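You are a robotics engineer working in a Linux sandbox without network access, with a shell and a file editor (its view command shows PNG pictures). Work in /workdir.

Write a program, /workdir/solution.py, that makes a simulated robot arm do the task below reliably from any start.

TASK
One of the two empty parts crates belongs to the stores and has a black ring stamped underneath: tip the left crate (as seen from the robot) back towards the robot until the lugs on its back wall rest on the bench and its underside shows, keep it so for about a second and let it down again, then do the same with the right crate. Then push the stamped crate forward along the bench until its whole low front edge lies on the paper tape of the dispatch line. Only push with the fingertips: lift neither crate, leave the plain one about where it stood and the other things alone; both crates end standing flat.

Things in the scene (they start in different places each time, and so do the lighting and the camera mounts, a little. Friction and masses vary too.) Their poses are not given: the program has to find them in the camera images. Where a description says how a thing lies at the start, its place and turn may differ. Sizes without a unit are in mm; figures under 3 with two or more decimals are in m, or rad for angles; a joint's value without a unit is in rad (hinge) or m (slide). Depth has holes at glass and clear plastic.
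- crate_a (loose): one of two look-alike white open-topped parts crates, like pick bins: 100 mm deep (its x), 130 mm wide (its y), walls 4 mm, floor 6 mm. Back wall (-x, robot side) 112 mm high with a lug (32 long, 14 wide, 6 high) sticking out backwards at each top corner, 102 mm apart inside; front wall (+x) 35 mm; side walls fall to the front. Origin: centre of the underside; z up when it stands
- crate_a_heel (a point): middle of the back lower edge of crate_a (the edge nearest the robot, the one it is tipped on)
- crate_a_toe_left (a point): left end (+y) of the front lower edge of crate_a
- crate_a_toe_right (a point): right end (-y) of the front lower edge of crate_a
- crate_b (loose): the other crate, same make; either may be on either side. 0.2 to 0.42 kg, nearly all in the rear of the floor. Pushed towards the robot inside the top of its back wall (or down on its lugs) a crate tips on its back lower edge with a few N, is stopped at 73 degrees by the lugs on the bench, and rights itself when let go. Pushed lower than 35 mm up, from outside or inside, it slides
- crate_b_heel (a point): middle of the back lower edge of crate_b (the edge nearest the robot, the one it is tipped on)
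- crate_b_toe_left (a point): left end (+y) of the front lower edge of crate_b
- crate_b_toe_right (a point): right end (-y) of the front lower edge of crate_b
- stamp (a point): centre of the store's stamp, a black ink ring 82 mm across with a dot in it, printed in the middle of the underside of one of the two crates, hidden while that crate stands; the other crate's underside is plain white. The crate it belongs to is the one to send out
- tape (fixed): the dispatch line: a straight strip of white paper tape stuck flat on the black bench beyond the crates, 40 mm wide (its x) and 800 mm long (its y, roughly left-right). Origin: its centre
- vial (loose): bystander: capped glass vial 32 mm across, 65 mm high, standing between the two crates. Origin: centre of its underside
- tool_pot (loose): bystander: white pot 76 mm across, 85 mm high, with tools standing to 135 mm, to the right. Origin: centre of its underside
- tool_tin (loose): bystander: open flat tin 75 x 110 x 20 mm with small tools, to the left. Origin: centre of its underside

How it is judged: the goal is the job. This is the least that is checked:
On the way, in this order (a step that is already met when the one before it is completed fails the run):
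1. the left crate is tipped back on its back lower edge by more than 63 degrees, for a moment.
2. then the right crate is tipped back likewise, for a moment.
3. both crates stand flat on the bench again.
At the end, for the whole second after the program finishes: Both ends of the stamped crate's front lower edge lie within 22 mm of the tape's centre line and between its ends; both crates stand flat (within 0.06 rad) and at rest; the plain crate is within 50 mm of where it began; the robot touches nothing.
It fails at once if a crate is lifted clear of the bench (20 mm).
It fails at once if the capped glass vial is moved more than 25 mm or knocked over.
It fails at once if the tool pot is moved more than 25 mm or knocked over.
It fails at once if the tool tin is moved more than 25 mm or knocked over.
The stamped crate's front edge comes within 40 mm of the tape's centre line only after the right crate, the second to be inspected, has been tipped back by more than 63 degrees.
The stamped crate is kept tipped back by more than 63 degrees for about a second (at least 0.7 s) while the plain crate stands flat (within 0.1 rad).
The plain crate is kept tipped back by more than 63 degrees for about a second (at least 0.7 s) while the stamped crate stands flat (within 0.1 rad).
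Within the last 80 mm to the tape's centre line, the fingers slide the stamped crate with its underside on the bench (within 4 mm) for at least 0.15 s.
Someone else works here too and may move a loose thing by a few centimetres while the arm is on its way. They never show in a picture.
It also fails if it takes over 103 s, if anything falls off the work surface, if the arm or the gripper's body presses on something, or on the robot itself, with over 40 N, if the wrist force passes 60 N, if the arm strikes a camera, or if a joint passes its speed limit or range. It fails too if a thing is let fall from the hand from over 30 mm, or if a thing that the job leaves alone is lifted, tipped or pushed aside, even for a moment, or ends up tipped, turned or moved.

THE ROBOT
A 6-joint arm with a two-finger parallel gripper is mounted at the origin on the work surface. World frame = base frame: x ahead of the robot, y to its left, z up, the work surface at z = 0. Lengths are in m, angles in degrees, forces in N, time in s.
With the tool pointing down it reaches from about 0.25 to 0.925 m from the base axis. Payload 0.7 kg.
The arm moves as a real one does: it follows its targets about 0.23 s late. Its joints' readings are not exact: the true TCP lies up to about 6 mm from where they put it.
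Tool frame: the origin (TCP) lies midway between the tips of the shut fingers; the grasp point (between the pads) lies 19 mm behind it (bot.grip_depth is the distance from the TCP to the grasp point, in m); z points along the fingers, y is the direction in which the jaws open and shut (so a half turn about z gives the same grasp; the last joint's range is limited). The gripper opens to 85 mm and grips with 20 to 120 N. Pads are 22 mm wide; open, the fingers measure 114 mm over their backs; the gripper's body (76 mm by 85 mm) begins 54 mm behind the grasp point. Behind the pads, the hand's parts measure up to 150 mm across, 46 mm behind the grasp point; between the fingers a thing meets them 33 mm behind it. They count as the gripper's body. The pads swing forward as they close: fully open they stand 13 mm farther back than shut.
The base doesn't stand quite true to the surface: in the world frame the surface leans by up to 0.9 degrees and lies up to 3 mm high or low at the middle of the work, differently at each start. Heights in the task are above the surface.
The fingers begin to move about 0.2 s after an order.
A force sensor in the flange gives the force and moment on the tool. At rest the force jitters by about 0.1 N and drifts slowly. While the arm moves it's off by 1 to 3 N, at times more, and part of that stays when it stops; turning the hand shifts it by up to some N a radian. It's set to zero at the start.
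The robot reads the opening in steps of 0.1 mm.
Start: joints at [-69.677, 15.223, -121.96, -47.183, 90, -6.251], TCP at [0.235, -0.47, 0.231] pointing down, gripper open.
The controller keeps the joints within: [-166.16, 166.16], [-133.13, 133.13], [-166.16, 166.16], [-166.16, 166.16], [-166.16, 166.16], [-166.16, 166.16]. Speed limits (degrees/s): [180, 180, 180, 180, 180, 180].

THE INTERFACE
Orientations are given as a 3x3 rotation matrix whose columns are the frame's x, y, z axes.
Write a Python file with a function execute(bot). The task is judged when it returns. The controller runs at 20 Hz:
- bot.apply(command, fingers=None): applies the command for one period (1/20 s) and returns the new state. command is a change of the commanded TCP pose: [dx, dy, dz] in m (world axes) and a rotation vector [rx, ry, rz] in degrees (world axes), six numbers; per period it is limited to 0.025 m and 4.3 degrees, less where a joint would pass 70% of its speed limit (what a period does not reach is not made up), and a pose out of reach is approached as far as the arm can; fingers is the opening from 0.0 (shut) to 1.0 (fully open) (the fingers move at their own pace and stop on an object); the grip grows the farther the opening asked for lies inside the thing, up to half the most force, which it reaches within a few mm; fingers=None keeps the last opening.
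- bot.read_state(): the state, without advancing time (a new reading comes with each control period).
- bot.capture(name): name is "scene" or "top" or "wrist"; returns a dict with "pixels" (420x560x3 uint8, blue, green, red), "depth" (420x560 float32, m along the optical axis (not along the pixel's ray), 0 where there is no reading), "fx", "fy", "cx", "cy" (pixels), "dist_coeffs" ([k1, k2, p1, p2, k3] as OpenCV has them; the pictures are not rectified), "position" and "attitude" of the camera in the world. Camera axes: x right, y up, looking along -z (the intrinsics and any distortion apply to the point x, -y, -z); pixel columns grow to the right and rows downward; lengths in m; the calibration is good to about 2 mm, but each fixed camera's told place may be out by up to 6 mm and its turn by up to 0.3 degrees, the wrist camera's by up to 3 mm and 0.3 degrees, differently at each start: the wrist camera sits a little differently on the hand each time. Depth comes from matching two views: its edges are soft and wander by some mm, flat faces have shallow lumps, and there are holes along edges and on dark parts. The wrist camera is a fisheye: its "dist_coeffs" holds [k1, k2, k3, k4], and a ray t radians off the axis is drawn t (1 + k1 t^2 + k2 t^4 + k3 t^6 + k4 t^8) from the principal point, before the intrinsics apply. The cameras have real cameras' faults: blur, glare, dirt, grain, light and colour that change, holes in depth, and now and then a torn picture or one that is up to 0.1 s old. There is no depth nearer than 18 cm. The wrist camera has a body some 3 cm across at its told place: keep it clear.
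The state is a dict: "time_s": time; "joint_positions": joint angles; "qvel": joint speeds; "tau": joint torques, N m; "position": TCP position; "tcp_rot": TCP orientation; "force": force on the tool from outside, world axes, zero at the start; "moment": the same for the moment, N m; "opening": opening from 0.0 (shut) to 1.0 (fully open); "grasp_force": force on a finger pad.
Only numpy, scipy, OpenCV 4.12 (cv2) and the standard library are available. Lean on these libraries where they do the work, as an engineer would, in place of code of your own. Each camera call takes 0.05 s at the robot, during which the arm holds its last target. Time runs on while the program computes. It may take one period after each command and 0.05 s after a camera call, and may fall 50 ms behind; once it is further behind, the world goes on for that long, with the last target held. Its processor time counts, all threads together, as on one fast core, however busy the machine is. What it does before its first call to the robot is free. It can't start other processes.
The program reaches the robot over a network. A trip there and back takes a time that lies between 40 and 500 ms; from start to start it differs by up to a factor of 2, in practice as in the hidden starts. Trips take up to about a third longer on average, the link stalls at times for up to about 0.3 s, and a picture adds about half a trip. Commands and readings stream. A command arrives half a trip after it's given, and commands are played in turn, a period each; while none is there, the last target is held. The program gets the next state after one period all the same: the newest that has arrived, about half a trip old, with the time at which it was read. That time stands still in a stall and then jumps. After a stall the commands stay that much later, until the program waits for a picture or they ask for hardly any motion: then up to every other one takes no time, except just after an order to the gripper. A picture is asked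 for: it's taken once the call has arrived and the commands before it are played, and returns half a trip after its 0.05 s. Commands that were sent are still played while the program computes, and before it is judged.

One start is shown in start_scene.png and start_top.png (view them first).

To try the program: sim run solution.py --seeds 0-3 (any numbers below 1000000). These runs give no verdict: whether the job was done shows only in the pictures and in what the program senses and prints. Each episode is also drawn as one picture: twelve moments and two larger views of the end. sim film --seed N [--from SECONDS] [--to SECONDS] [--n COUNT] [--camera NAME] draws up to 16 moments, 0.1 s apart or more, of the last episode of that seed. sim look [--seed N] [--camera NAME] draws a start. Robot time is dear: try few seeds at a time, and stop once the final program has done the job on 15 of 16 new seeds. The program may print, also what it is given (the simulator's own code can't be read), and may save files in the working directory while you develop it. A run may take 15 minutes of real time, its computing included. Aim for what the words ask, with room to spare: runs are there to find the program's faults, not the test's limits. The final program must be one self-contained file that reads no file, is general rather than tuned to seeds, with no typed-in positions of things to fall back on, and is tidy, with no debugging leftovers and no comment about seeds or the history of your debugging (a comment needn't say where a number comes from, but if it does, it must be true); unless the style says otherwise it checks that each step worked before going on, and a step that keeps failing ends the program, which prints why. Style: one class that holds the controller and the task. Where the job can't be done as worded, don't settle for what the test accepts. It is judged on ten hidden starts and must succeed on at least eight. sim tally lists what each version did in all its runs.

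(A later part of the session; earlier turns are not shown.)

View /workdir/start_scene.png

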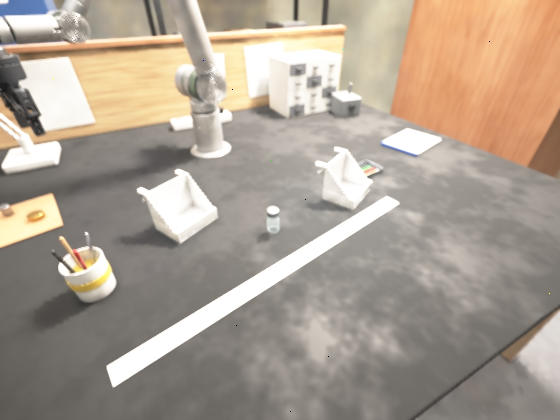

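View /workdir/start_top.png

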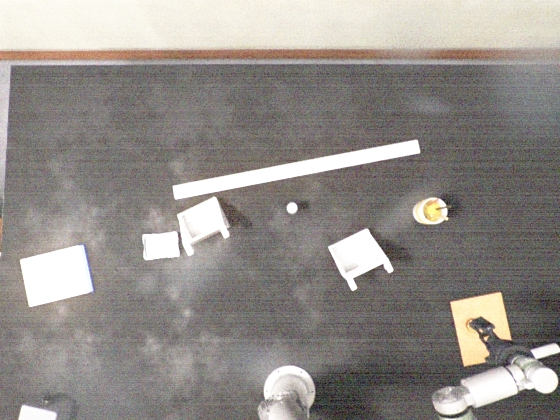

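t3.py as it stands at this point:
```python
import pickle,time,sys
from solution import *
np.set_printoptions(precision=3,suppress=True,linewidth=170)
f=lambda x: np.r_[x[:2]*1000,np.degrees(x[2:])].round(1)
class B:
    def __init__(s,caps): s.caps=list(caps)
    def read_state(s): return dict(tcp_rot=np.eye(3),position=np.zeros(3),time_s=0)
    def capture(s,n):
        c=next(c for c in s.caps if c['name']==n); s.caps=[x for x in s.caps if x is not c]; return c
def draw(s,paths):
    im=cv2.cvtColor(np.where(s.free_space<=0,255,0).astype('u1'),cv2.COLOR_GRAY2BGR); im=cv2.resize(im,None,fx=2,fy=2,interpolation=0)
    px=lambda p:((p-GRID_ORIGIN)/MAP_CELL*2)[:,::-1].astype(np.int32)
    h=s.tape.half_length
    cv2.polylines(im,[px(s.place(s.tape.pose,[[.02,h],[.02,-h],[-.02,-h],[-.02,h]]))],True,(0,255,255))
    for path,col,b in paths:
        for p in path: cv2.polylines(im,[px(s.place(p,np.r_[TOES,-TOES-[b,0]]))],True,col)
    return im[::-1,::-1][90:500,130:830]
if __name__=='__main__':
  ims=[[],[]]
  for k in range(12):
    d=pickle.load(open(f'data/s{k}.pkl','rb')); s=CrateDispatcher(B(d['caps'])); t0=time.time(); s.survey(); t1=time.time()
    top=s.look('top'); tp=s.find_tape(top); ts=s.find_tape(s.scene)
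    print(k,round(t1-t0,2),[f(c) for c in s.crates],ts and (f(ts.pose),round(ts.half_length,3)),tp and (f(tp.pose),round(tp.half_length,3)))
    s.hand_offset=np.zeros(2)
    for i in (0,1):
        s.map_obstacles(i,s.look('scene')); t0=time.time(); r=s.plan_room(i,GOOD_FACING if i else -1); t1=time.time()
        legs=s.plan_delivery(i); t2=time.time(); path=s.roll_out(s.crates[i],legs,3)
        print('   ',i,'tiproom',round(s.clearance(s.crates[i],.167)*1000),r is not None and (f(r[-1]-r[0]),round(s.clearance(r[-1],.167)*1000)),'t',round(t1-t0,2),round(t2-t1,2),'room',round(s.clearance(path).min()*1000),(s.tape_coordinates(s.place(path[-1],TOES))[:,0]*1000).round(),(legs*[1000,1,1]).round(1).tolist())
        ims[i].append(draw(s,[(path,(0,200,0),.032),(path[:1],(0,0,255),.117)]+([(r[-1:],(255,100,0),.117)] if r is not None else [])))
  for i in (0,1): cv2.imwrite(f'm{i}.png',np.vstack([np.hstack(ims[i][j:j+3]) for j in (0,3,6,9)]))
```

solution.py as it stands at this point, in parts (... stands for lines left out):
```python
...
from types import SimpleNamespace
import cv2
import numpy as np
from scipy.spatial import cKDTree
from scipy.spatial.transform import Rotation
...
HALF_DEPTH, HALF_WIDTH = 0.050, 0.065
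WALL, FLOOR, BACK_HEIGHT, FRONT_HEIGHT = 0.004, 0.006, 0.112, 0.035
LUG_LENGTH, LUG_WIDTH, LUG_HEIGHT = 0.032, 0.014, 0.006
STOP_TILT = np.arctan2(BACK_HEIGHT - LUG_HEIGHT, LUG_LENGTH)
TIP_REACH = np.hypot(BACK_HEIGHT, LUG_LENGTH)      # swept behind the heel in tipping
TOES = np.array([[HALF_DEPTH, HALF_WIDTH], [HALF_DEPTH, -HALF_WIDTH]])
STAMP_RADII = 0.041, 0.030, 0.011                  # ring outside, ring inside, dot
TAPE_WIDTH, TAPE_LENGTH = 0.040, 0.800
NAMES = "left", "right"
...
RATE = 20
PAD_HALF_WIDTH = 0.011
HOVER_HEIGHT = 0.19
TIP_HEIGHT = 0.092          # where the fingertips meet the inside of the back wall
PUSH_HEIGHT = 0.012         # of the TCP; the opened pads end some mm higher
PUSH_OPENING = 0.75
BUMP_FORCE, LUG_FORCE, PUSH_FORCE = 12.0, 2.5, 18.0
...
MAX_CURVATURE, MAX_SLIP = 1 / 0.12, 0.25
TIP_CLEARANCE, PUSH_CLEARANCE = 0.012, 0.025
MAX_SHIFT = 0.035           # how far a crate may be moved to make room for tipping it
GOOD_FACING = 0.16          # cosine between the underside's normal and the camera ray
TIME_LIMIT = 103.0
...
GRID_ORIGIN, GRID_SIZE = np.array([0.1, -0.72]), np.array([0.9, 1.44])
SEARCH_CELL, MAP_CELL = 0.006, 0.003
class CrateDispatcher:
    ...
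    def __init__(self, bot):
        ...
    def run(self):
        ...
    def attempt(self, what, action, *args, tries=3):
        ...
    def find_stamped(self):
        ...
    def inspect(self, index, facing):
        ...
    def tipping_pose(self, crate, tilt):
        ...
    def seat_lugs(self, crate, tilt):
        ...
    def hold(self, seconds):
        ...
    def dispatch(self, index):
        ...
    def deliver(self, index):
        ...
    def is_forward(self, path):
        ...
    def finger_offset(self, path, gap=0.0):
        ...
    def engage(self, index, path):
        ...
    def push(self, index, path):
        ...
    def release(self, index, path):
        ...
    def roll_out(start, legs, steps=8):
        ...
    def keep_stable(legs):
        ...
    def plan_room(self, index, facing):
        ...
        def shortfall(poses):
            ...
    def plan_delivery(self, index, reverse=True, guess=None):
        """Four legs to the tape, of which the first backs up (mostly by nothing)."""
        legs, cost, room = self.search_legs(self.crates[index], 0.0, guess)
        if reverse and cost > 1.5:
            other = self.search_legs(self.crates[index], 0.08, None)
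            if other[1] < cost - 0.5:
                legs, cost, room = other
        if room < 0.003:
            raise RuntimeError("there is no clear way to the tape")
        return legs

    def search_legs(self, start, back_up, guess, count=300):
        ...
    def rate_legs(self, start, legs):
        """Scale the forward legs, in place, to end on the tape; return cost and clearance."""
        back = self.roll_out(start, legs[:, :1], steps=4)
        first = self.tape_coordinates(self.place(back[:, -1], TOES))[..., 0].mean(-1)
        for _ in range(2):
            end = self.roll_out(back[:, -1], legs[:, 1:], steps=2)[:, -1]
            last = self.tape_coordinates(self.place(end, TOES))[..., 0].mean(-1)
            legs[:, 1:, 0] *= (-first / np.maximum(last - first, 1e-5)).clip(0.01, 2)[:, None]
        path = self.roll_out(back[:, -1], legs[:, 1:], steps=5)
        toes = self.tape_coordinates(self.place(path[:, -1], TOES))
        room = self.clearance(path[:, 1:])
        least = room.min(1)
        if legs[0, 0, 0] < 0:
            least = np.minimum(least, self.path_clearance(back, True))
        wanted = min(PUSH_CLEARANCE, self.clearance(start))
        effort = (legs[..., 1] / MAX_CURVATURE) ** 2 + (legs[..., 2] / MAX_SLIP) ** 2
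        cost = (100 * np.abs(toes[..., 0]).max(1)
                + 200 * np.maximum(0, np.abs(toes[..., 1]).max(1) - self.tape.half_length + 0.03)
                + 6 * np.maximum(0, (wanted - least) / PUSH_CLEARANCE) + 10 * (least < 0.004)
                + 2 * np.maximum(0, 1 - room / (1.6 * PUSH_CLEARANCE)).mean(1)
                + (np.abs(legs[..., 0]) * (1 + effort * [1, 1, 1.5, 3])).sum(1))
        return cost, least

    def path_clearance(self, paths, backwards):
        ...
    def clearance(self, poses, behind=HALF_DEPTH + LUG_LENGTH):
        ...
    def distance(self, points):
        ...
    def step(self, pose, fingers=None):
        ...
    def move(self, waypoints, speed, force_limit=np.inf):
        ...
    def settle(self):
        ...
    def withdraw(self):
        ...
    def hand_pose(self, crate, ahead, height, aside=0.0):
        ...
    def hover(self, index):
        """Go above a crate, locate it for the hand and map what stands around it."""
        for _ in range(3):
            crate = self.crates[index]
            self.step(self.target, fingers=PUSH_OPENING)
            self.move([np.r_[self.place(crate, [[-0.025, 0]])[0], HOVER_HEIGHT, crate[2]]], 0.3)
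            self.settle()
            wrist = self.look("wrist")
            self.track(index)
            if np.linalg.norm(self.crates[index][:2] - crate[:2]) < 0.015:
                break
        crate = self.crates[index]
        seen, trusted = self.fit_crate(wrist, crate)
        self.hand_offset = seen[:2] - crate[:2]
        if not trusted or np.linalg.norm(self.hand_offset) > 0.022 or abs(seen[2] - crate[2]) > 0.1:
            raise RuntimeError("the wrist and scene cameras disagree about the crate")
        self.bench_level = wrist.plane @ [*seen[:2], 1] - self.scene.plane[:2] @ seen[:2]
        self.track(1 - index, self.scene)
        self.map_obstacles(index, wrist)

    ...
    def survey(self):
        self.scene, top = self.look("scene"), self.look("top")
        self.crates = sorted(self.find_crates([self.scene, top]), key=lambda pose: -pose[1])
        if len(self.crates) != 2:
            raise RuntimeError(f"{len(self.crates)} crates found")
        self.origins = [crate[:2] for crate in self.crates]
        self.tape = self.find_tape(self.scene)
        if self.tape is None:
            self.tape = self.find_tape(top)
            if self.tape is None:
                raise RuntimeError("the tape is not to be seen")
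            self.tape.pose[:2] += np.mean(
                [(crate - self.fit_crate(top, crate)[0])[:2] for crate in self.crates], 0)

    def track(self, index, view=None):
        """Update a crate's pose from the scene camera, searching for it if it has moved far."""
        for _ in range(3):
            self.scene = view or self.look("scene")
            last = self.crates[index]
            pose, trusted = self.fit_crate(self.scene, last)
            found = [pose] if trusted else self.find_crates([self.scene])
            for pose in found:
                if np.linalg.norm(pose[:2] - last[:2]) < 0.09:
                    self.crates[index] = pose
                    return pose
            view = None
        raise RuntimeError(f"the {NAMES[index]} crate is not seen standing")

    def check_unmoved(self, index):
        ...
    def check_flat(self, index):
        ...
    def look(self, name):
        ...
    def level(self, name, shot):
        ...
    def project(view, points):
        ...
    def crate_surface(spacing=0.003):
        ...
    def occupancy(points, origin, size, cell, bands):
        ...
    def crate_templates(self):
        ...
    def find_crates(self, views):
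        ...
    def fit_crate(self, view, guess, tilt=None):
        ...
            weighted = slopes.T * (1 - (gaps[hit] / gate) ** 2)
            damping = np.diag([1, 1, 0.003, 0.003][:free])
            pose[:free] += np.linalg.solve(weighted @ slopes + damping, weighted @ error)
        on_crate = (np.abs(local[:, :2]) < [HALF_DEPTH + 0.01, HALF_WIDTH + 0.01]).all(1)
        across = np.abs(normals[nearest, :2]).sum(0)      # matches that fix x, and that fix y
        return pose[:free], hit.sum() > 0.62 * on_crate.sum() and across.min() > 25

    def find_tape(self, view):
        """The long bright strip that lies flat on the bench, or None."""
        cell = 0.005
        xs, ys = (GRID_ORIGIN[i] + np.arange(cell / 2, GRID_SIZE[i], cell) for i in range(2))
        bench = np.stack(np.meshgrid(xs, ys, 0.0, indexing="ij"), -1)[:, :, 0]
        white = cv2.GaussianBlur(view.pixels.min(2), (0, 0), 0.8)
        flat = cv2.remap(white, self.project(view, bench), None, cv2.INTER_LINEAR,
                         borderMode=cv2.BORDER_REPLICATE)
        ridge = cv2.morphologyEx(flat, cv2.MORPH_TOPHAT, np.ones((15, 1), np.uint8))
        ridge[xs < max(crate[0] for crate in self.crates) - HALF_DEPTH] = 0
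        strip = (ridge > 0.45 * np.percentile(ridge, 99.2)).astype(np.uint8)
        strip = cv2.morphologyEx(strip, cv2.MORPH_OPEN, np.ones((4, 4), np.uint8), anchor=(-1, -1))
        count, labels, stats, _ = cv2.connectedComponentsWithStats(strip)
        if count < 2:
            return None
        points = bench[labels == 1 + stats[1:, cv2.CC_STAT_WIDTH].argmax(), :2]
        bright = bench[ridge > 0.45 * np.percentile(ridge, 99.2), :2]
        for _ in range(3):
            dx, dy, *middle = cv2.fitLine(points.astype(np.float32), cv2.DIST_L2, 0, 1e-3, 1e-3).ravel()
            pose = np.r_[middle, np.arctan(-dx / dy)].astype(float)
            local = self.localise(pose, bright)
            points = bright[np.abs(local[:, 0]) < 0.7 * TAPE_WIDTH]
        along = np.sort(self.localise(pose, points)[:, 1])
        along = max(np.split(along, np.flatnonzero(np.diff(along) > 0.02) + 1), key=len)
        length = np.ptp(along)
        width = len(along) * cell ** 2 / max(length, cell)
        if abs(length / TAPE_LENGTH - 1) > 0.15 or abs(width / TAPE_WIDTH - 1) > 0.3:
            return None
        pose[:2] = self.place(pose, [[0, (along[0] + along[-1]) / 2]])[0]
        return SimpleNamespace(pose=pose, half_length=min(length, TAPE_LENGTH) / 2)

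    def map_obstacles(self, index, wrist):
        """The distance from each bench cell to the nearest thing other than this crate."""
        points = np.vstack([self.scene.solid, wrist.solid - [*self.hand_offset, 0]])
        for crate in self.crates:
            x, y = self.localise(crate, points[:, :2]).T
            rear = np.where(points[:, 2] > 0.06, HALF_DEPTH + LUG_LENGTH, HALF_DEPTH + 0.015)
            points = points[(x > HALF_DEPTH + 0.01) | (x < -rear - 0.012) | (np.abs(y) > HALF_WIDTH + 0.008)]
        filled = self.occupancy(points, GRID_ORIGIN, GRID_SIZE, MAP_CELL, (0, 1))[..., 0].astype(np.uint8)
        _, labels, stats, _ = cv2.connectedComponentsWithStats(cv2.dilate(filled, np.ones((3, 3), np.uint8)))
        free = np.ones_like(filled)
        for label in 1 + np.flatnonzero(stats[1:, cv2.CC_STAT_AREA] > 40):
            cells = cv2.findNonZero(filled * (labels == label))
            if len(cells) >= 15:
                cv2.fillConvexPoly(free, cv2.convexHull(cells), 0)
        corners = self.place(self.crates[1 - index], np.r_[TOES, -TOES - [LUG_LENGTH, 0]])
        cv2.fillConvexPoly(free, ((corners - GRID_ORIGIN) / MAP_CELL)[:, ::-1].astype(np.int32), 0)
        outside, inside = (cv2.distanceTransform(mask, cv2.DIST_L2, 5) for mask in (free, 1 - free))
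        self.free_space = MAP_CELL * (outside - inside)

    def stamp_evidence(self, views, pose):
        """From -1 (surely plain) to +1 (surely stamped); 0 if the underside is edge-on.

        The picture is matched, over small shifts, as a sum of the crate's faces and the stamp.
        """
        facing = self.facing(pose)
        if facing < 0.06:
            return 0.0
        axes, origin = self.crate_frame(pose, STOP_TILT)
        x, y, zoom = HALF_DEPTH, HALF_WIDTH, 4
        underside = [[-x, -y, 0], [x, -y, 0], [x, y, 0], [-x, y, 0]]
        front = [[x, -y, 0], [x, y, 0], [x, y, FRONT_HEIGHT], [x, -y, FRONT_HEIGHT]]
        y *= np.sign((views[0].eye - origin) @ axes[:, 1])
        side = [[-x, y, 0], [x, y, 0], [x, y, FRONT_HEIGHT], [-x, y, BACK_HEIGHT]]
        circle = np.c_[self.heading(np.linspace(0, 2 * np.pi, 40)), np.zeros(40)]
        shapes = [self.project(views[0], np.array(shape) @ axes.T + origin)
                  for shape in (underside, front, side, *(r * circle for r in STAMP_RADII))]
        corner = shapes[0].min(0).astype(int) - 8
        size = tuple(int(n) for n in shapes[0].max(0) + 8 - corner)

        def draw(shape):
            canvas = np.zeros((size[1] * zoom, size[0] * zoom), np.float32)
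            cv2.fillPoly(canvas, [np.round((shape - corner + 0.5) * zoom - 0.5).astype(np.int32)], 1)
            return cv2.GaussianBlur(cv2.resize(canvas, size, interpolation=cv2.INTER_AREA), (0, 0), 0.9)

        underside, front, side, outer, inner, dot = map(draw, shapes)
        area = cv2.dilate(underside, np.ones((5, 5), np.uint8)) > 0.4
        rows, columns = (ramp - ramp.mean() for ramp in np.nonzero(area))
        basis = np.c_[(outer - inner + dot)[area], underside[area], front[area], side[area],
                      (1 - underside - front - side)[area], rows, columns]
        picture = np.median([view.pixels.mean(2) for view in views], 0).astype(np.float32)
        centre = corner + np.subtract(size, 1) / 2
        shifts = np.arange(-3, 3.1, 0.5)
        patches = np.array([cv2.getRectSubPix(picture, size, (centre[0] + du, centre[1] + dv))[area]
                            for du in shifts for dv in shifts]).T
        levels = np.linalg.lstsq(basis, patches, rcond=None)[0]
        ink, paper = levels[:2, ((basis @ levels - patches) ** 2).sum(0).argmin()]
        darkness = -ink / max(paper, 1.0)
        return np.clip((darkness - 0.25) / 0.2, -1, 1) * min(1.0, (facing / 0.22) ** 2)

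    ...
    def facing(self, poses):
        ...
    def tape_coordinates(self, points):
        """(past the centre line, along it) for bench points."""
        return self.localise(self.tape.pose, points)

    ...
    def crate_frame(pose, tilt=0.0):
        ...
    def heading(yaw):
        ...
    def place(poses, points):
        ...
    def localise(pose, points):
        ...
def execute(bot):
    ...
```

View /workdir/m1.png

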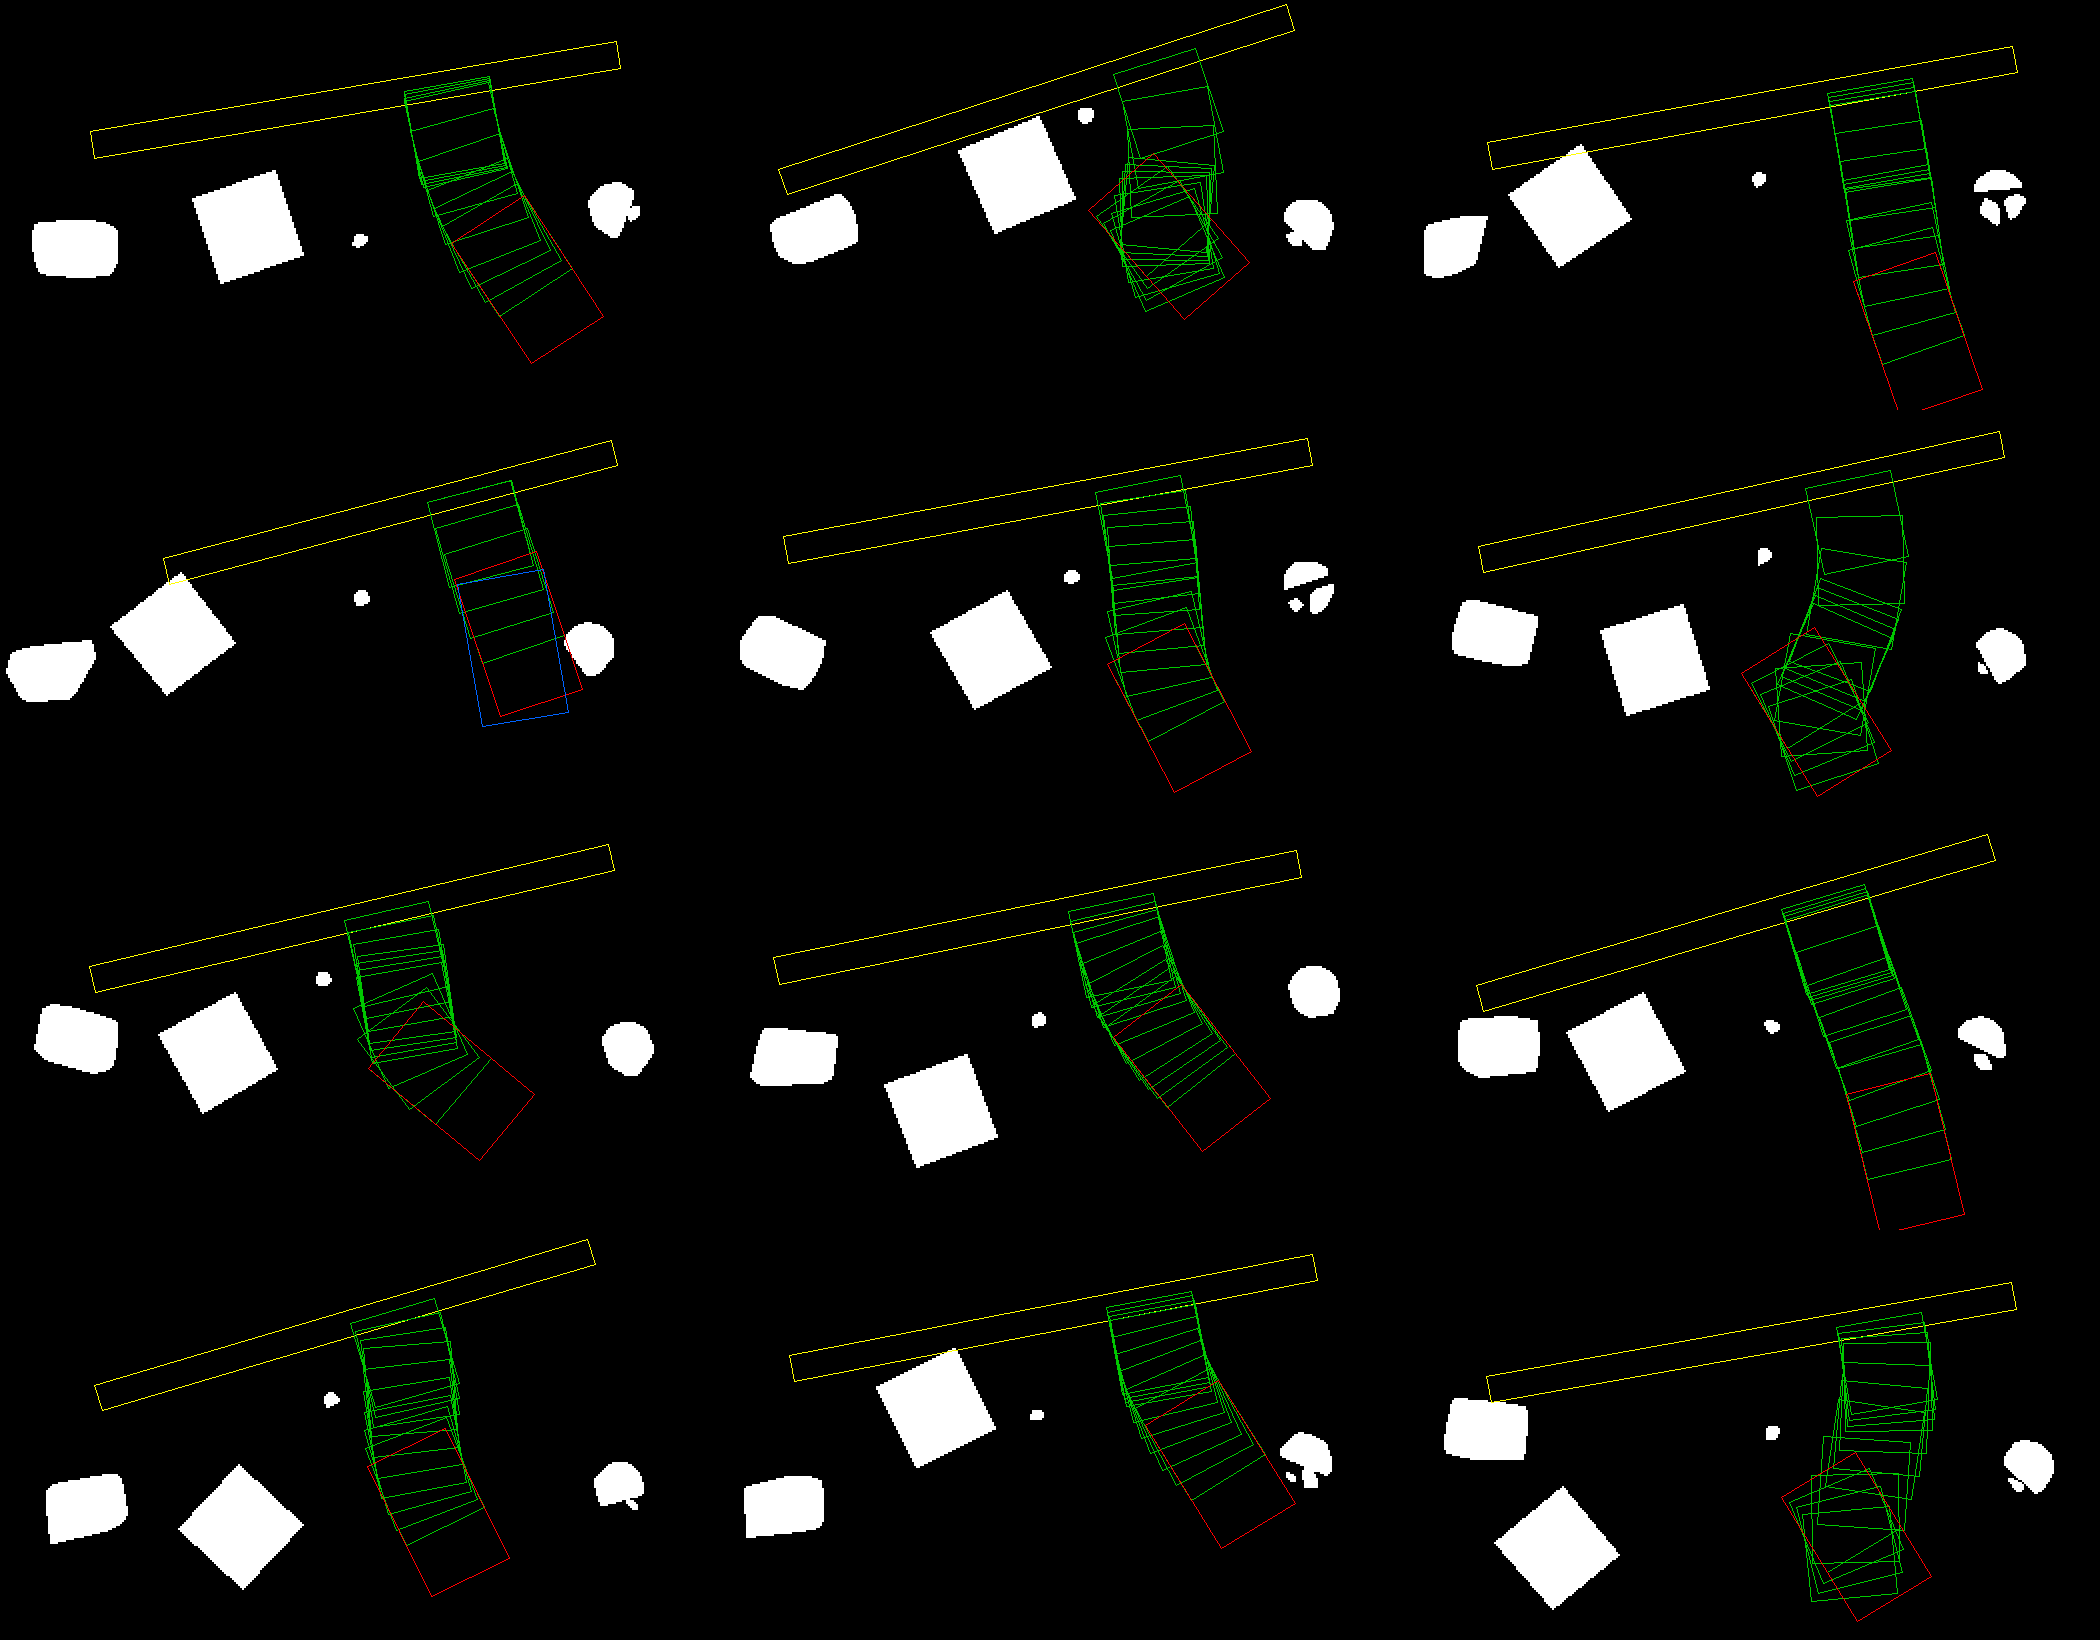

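```bash
cd /workdir; cat > ed.py <<'E'
import re
s=open('solution.py').read()
a=s.index('    def find_tape'); b=s.index('    def stamp_evidence')
s=s[:a]+'''    def find_tape(self, view):
        """The pose of the long bright strip beyond the crates, or None."""
        cell = 0.005
        white = cv2.GaussianBlur(view.pixels.min(2), (0, 0), 0.8)

        def brightness(points):
            pixels = self.project(view, np.insert(points, 2, 0.0, axis=-1))
            return cv2.remap(white, pixels, None, cv2.INTER_LINEAR, borderMode=cv2.BORDER_REPLICATE)

        xs, ys = (GRID_ORIGIN[i] + np.arange(0, GRID_SIZE[i], cell) for i in range(2))
        xs = xs[xs > max(crate[0] for crate in self.crates) - HALF_DEPTH]
        bench = np.stack(np.meshgrid(xs, ys, indexing="ij"), -1)
        ridge = cv2.morphologyEx(brightness(bench), cv2.MORPH_TOPHAT, np.ones((15, 1), np.uint8))
        bright = (ridge > 0.45 * np.percentile(ridge, 99)).astype(np.uint8)
        bright = cv2.morphologyEx(bright, cv2.MORPH_OPEN, np.ones((5, 3), np.uint8))
        count, labels, stats, _ = cv2.connectedComponentsWithStats(bright)
        if count < 2:
            return None
        strip = bench[labels == 1 + stats[1:, cv2.CC_STAT_WIDTH].argmax()].astype(np.float32)
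        dx, dy, *middle = cv2.fitLine(strip, cv2.DIST_L2, 0, 1e-3, 1e-3).ravel()
        pose = np.r_[middle, np.arctan(-dx / dy)].astype(float)

        # Its ends: the stretch of that line that best outshines the bench just beyond it.
        along = np.arange(-TAPE_LENGTH, TAPE_LENGTH, cell)
        on, beyond = brightness(np.array([self.place(pose, [[x, y] for y in along])
                                          for x in (0, TAPE_WIDTH)])).astype(float)
        contrast, span = on - beyond, int(TAPE_LENGTH / cell)
        first = np.convolve(contrast, np.ones(span), "valid").argmax()
        contrast = contrast[first:first + span]
        if np.mean(contrast > max(10, 0.3 * np.median(contrast))) < 0.85:
            return None
        return np.r_[self.place(pose, [[0, along[first] + TAPE_LENGTH / 2]])[0], pose[2]]

    def map_obstacles(self, index, points):
        """From depth points, the distance of each bench cell to anything but this crate."""
        for crate in self.crates:
            x, y = self.localise(crate, points[:, :2]).T
            rear = HALF_DEPTH + 0.012 + np.where(points[:, 2] > 0.06, LUG_LENGTH, 0.015)
            points = points[(x > HALF_DEPTH + 0.01) | (x < -rear) | (np.abs(y) > HALF_WIDTH + 0.008)]

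        def cells(xy):
            return ((xy - GRID_ORIGIN) / MAP_CELL)[:, ::-1].astype(np.int32)

        filled = self.occupancy(points, GRID_ORIGIN, GRID_SIZE, MAP_CELL, (0, 1))[..., 0]
        labels = cv2.connectedComponents(cv2.dilate(filled, np.ones((5, 5))).astype(np.uint8))[1]
        labels = labels[tuple(cells(points[:, :2]).T[::-1])]
        outlines = [self.place(self.crates[1 - index], np.r_[TOES, -TOES - [LUG_LENGTH, 0]])]
        for label in np.flatnonzero(np.bincount(labels) >= 20):
            thing = points[labels == label]
            outline, body = thing[:, :2], thing[thing[:, 2] < 0.09, :2]
            if np.percentile(thing[:, 2], 80) > 0.045 and len(body):
                # The vial and the pot are seen only in part: complete their circles.
                centre, seen = cv2.minEnclosingCircle(body.astype(np.float32))
                radius = VIAL_RADIUS if seen < (VIAL_RADIUS + POT_RADIUS) / 2 else POT_RADIUS
                outline = np.r_[outline, centre + radius * self.heading(np.linspace(0, 2 * np.pi, 24))]
            outlines.append(outline)
        free = np.ones(filled.shape, np.uint8)
        for outline in outlines:
            cv2.fillConvexPoly(free, cv2.convexHull(cells(outline)), 0)
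        outside, inside = (cv2.distanceTransform(mask, cv2.DIST_L2, 5) for mask in (free, 1 - free))
        self.free_space = MAP_CELL * (outside - inside)

'''+s[b:]
s=s.replace('NAMES = ','VIAL_RADIUS, POT_RADIUS = 0.016, 0.038\nNAMES = ')
s=s.replace('self.tape.half_length','TAPE_LENGTH / 2').replace('self.tape.pose','self.tape')
s=s.replace('cost > 1.5','cost > 3').replace('cost - 0.5','cost - 1')
s=s.replace('''        self.track(1 - index, self.scene)
        self.map_obstacles(index, wrist)
''','''        points = [wrist.solid - [*self.hand_offset, 0], self.scene.solid]
        self.track(1 - index)
        self.map_obstacles(index, np.vstack([*points, self.scene.solid]))
''')
s=s.replace('def track(self, index, view=None)','def track(self, index)').replace('view or self.look','self.look').replace('            view = None\n','')
open('solution.py','w').write(s)
t=open('t3.py').read()
t=t.replace('s.tape.half_length','.4').replace('s.tape.pose','s.tape').replace('ts and (f(ts.pose),round(ts.half_length,3)),tp and (f(tp.pose),round(tp.half_length,3))','ts is not None and f(ts),tp is not None and f(tp)').replace("s.map_obstacles(i,s.look('scene'))","s.map_obstacles(i,np.vstack([s.scene.solid,s.look('scene').solid]))").replace(',(legs*[1000,1,1]).round(1).tolist()',',legs[0,0]')
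open('t3.py','w').write(t)
E
python3 ed.py; OMP_NUM_THREADS=1 python3 t3.py
cat > t4.py <<'E'
from t3 import *
ims=[]
for fn in ('e_10835','e_10672'):
    log,caps=pickle.load(open(f'data/{fn}.pkl','rb')); s=CrateDispatcher(B(caps)); s.survey()
    h=[s.level('scene',c) for c in caps if c['tag']=='hold']; w=[s.level('wrist',c) for c in caps if c['name']=='wrist']
    for i in (0,1):
        p=np.median([s.fit_crate(v,s.crates[i],STOP_TILT)[0] for v in h[2*i:2*i+2]],0); t0=time.time()
        print(f(p),s.facing(p[:3]),s.stamp_evidence(h[2*i:2*i+2],p[:3]),time.time()-t0)
        p,ok=s.fit_crate(w[i],s.crates[i]); print(f(p-s.crates[i]),ok)
        s.map_obstacles(i,np.vstack([w[i].solid-[*(p-s.crates[i])[:2],0],s.scene.solid])); ims.append(draw(s,[([s.crates[i]],(0,0,255),.117)]))
cv2.imwrite('m.png',np.vstack([np.hstack(ims[:2]),np.hstack(ims[2:])]))
E
sed 's/^        darkness = \(.*\)/        darkness = \1; print("dark",darkness,paper)/' -i.bak solution.py; python3 t4.py; mv solution.py.bak solution.py
```

View /workdir/m.png

```text
0 1.06 [array([539.8, 157.9,  17.8]), array([ 494.3, -234.2,   33.3])] [716.3  -8.8   9.8] [724.8  -7.    9.7]
    0 tiproom 72 False t 0.0 0.18 room 74 [ 0. -0.] 0.0
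    1 tiproom 64 False t 0.0 0.11 room 64 [-0. -0.] 0.0
1 0.61 [array([617. ,  55.9,  23.3]), array([ 554. , -139.9,   41.3])] [714.8  22.2  18. ] [708.   29.9  18.2]
    0 tiproom 15 False t 0.0 0.17 room 28 [ 0. -0.] 0.0
    1 tiproom 28 False t 0.0 0.29 room 28 [ 1. -0.] -0.06464439060622956
2 0.65 [array([568.2, 279. ,  34.1]), array([ 417.6, -233. ,   19.2])] [703.   -0.2  10.5] [710.1  -3.2  10.5]
    0 tiproom 46 False t 0.0 0.11 room 46 [-10.  10.] 0.0
    1 tiproom 87 False t 0.0 0.12 room 69 [ 0. -0.] 0.0
3 0.6 [array([541.2, 275.1,  38.1]), array([ 583.9, -233.6,   18.6])] [696.6  -4.8  14.8] [698.7 -12.6  14.8]
    0 tiproom 37 False t 0.0 0.25 room 37 [-0.  0.] -0.026337317152291945
    1 tiproom -11 (array([-19.9,  -0.4,  -9.1]), 12) t 0.02 0.12 room 3 [ 0. -0.] 0.0
4 0.75 [array([518.7,  97.2,  30. ]), array([ 469.9, -166.7,   27.7])] [728.    5.2  10.6] [728.6   0.2  10.2]
    0 tiproom 72 False t 0.0 0.11 room 75 [ 0. -0.] 0.0
    1 tiproom 85 False t 0.0 0.11 room 56 [-0. -0.] 0.0
5 0.56 [array([505. , 146.5,  17.3]), array([461.8, -68.3,  31.9])] [726.7  16.1  12.4] [725.8  13.6  11.9]
    0 tiproom 53 False t 0.0 0.11 room 53 [ 1. -1.] 0.0
    1 tiproom 52 False t 0.0 0.25 room 40 [ 1. -2.] -0.05620489402510028
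6 0.56 [array([530.1, 205.3,  29.9]), array([ 510.6, -107.3,   50.1])] [716.5  -2.5  13.3] [714.4  -6.8  13.2]
    0 tiproom 63 False t 0.0 0.11 room 56 [ 0. -0.] 0.0
    1 tiproom 115 False t 0.0 0.11 room 35 [-0. -0.] 0.0
7 0.61 [array([442.8, 167.9,  20.2]), array([ 539.1, -176.9,   38.1])] [718.   22.3  11.6] [717.2  19.1  11.8]
    0 tiproom 80 False t 0.0 0.11 room 52 [-0.  0.] 0.0
    1 tiproom 100 False t 0.0 0.19 room 68 [-0.  0.] 0.0
8 0.97 [array([531. , 193.2,  28.4]), array([ 420.6, -219.7,   13.7])] [710.5  20.8  16.5] [707.6  20.4  16.4]
    0 tiproom 42 False t 0.0 0.16 room 41 [-0.  0.] 0.0
    1 tiproom 46 False t 0.0 0.15 room 40 [-0.  0.] 0.0
9 0.93 [array([430.4, 174.5,  46.6]), array([ 493.9, -107.3,   26.1])] [722.5   6.6  16.5] [735.6  -4.8  16.3]
    0 tiproom 82 False t 0.0 0.15 room 40 [-0.  0.] 0.0
    1 tiproom 96 False t 0.0 0.18 room 38 [-0. -0.] 0.0
10 0.84 [array([613. , 177.9,  26. ]), array([ 563. , -224.5,   31.8])] [732.9  -4.1  10.9] [732.6  -9.8  10.8]
    0 tiproom 49 False t 0.0 0.09 room 49 [-0. -0.] 0.0
    1 tiproom 11 False t 0.0 0.1 room 24 [-0.  0.] 0.0
11 0.6 [array([399.8, 299.2,  39.9]), array([ 454.4, -129.4,   31.4])] [695.2   0.5  10.1] [693.5  -5.9  10. ]
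    0 tiproom 74 False t 0.0 0.32 room 51 [-0. -1.] -0.08
    1 tiproom 74 False t 0.0 0.36 room 48 [-1.  1.] -0.06029061484420807
dark 0.31919717381996876 121.4869272512799
[529.8 202.5  29.   74. ] 0.1719161847054906 0.21127423053340286 0.039748430252075195
[-5.   0.6  1.7] True
dark -0.014679809019076293 121.18099847255783
[ 508.1 -110.    51.1   73. ] 0.17907910038423516 -0.6625893428600613 0.035655975341796875
[-5.7  1.4  0.2] True
dark -0.050234151226472595 153.57279915886406
[442.9 167.8  20.2  74.4] 0.367365037913504 -1.0 0.06500530242919922
[-5.8  0.3  0.6] True
dark 0.6245314034823385 171.3314143497316
[ 536.4 -179.2   37.1   72.8] 0.37361126230426794 1.0 0.06276369094848633
[-4.1  1.   0.7] True
```

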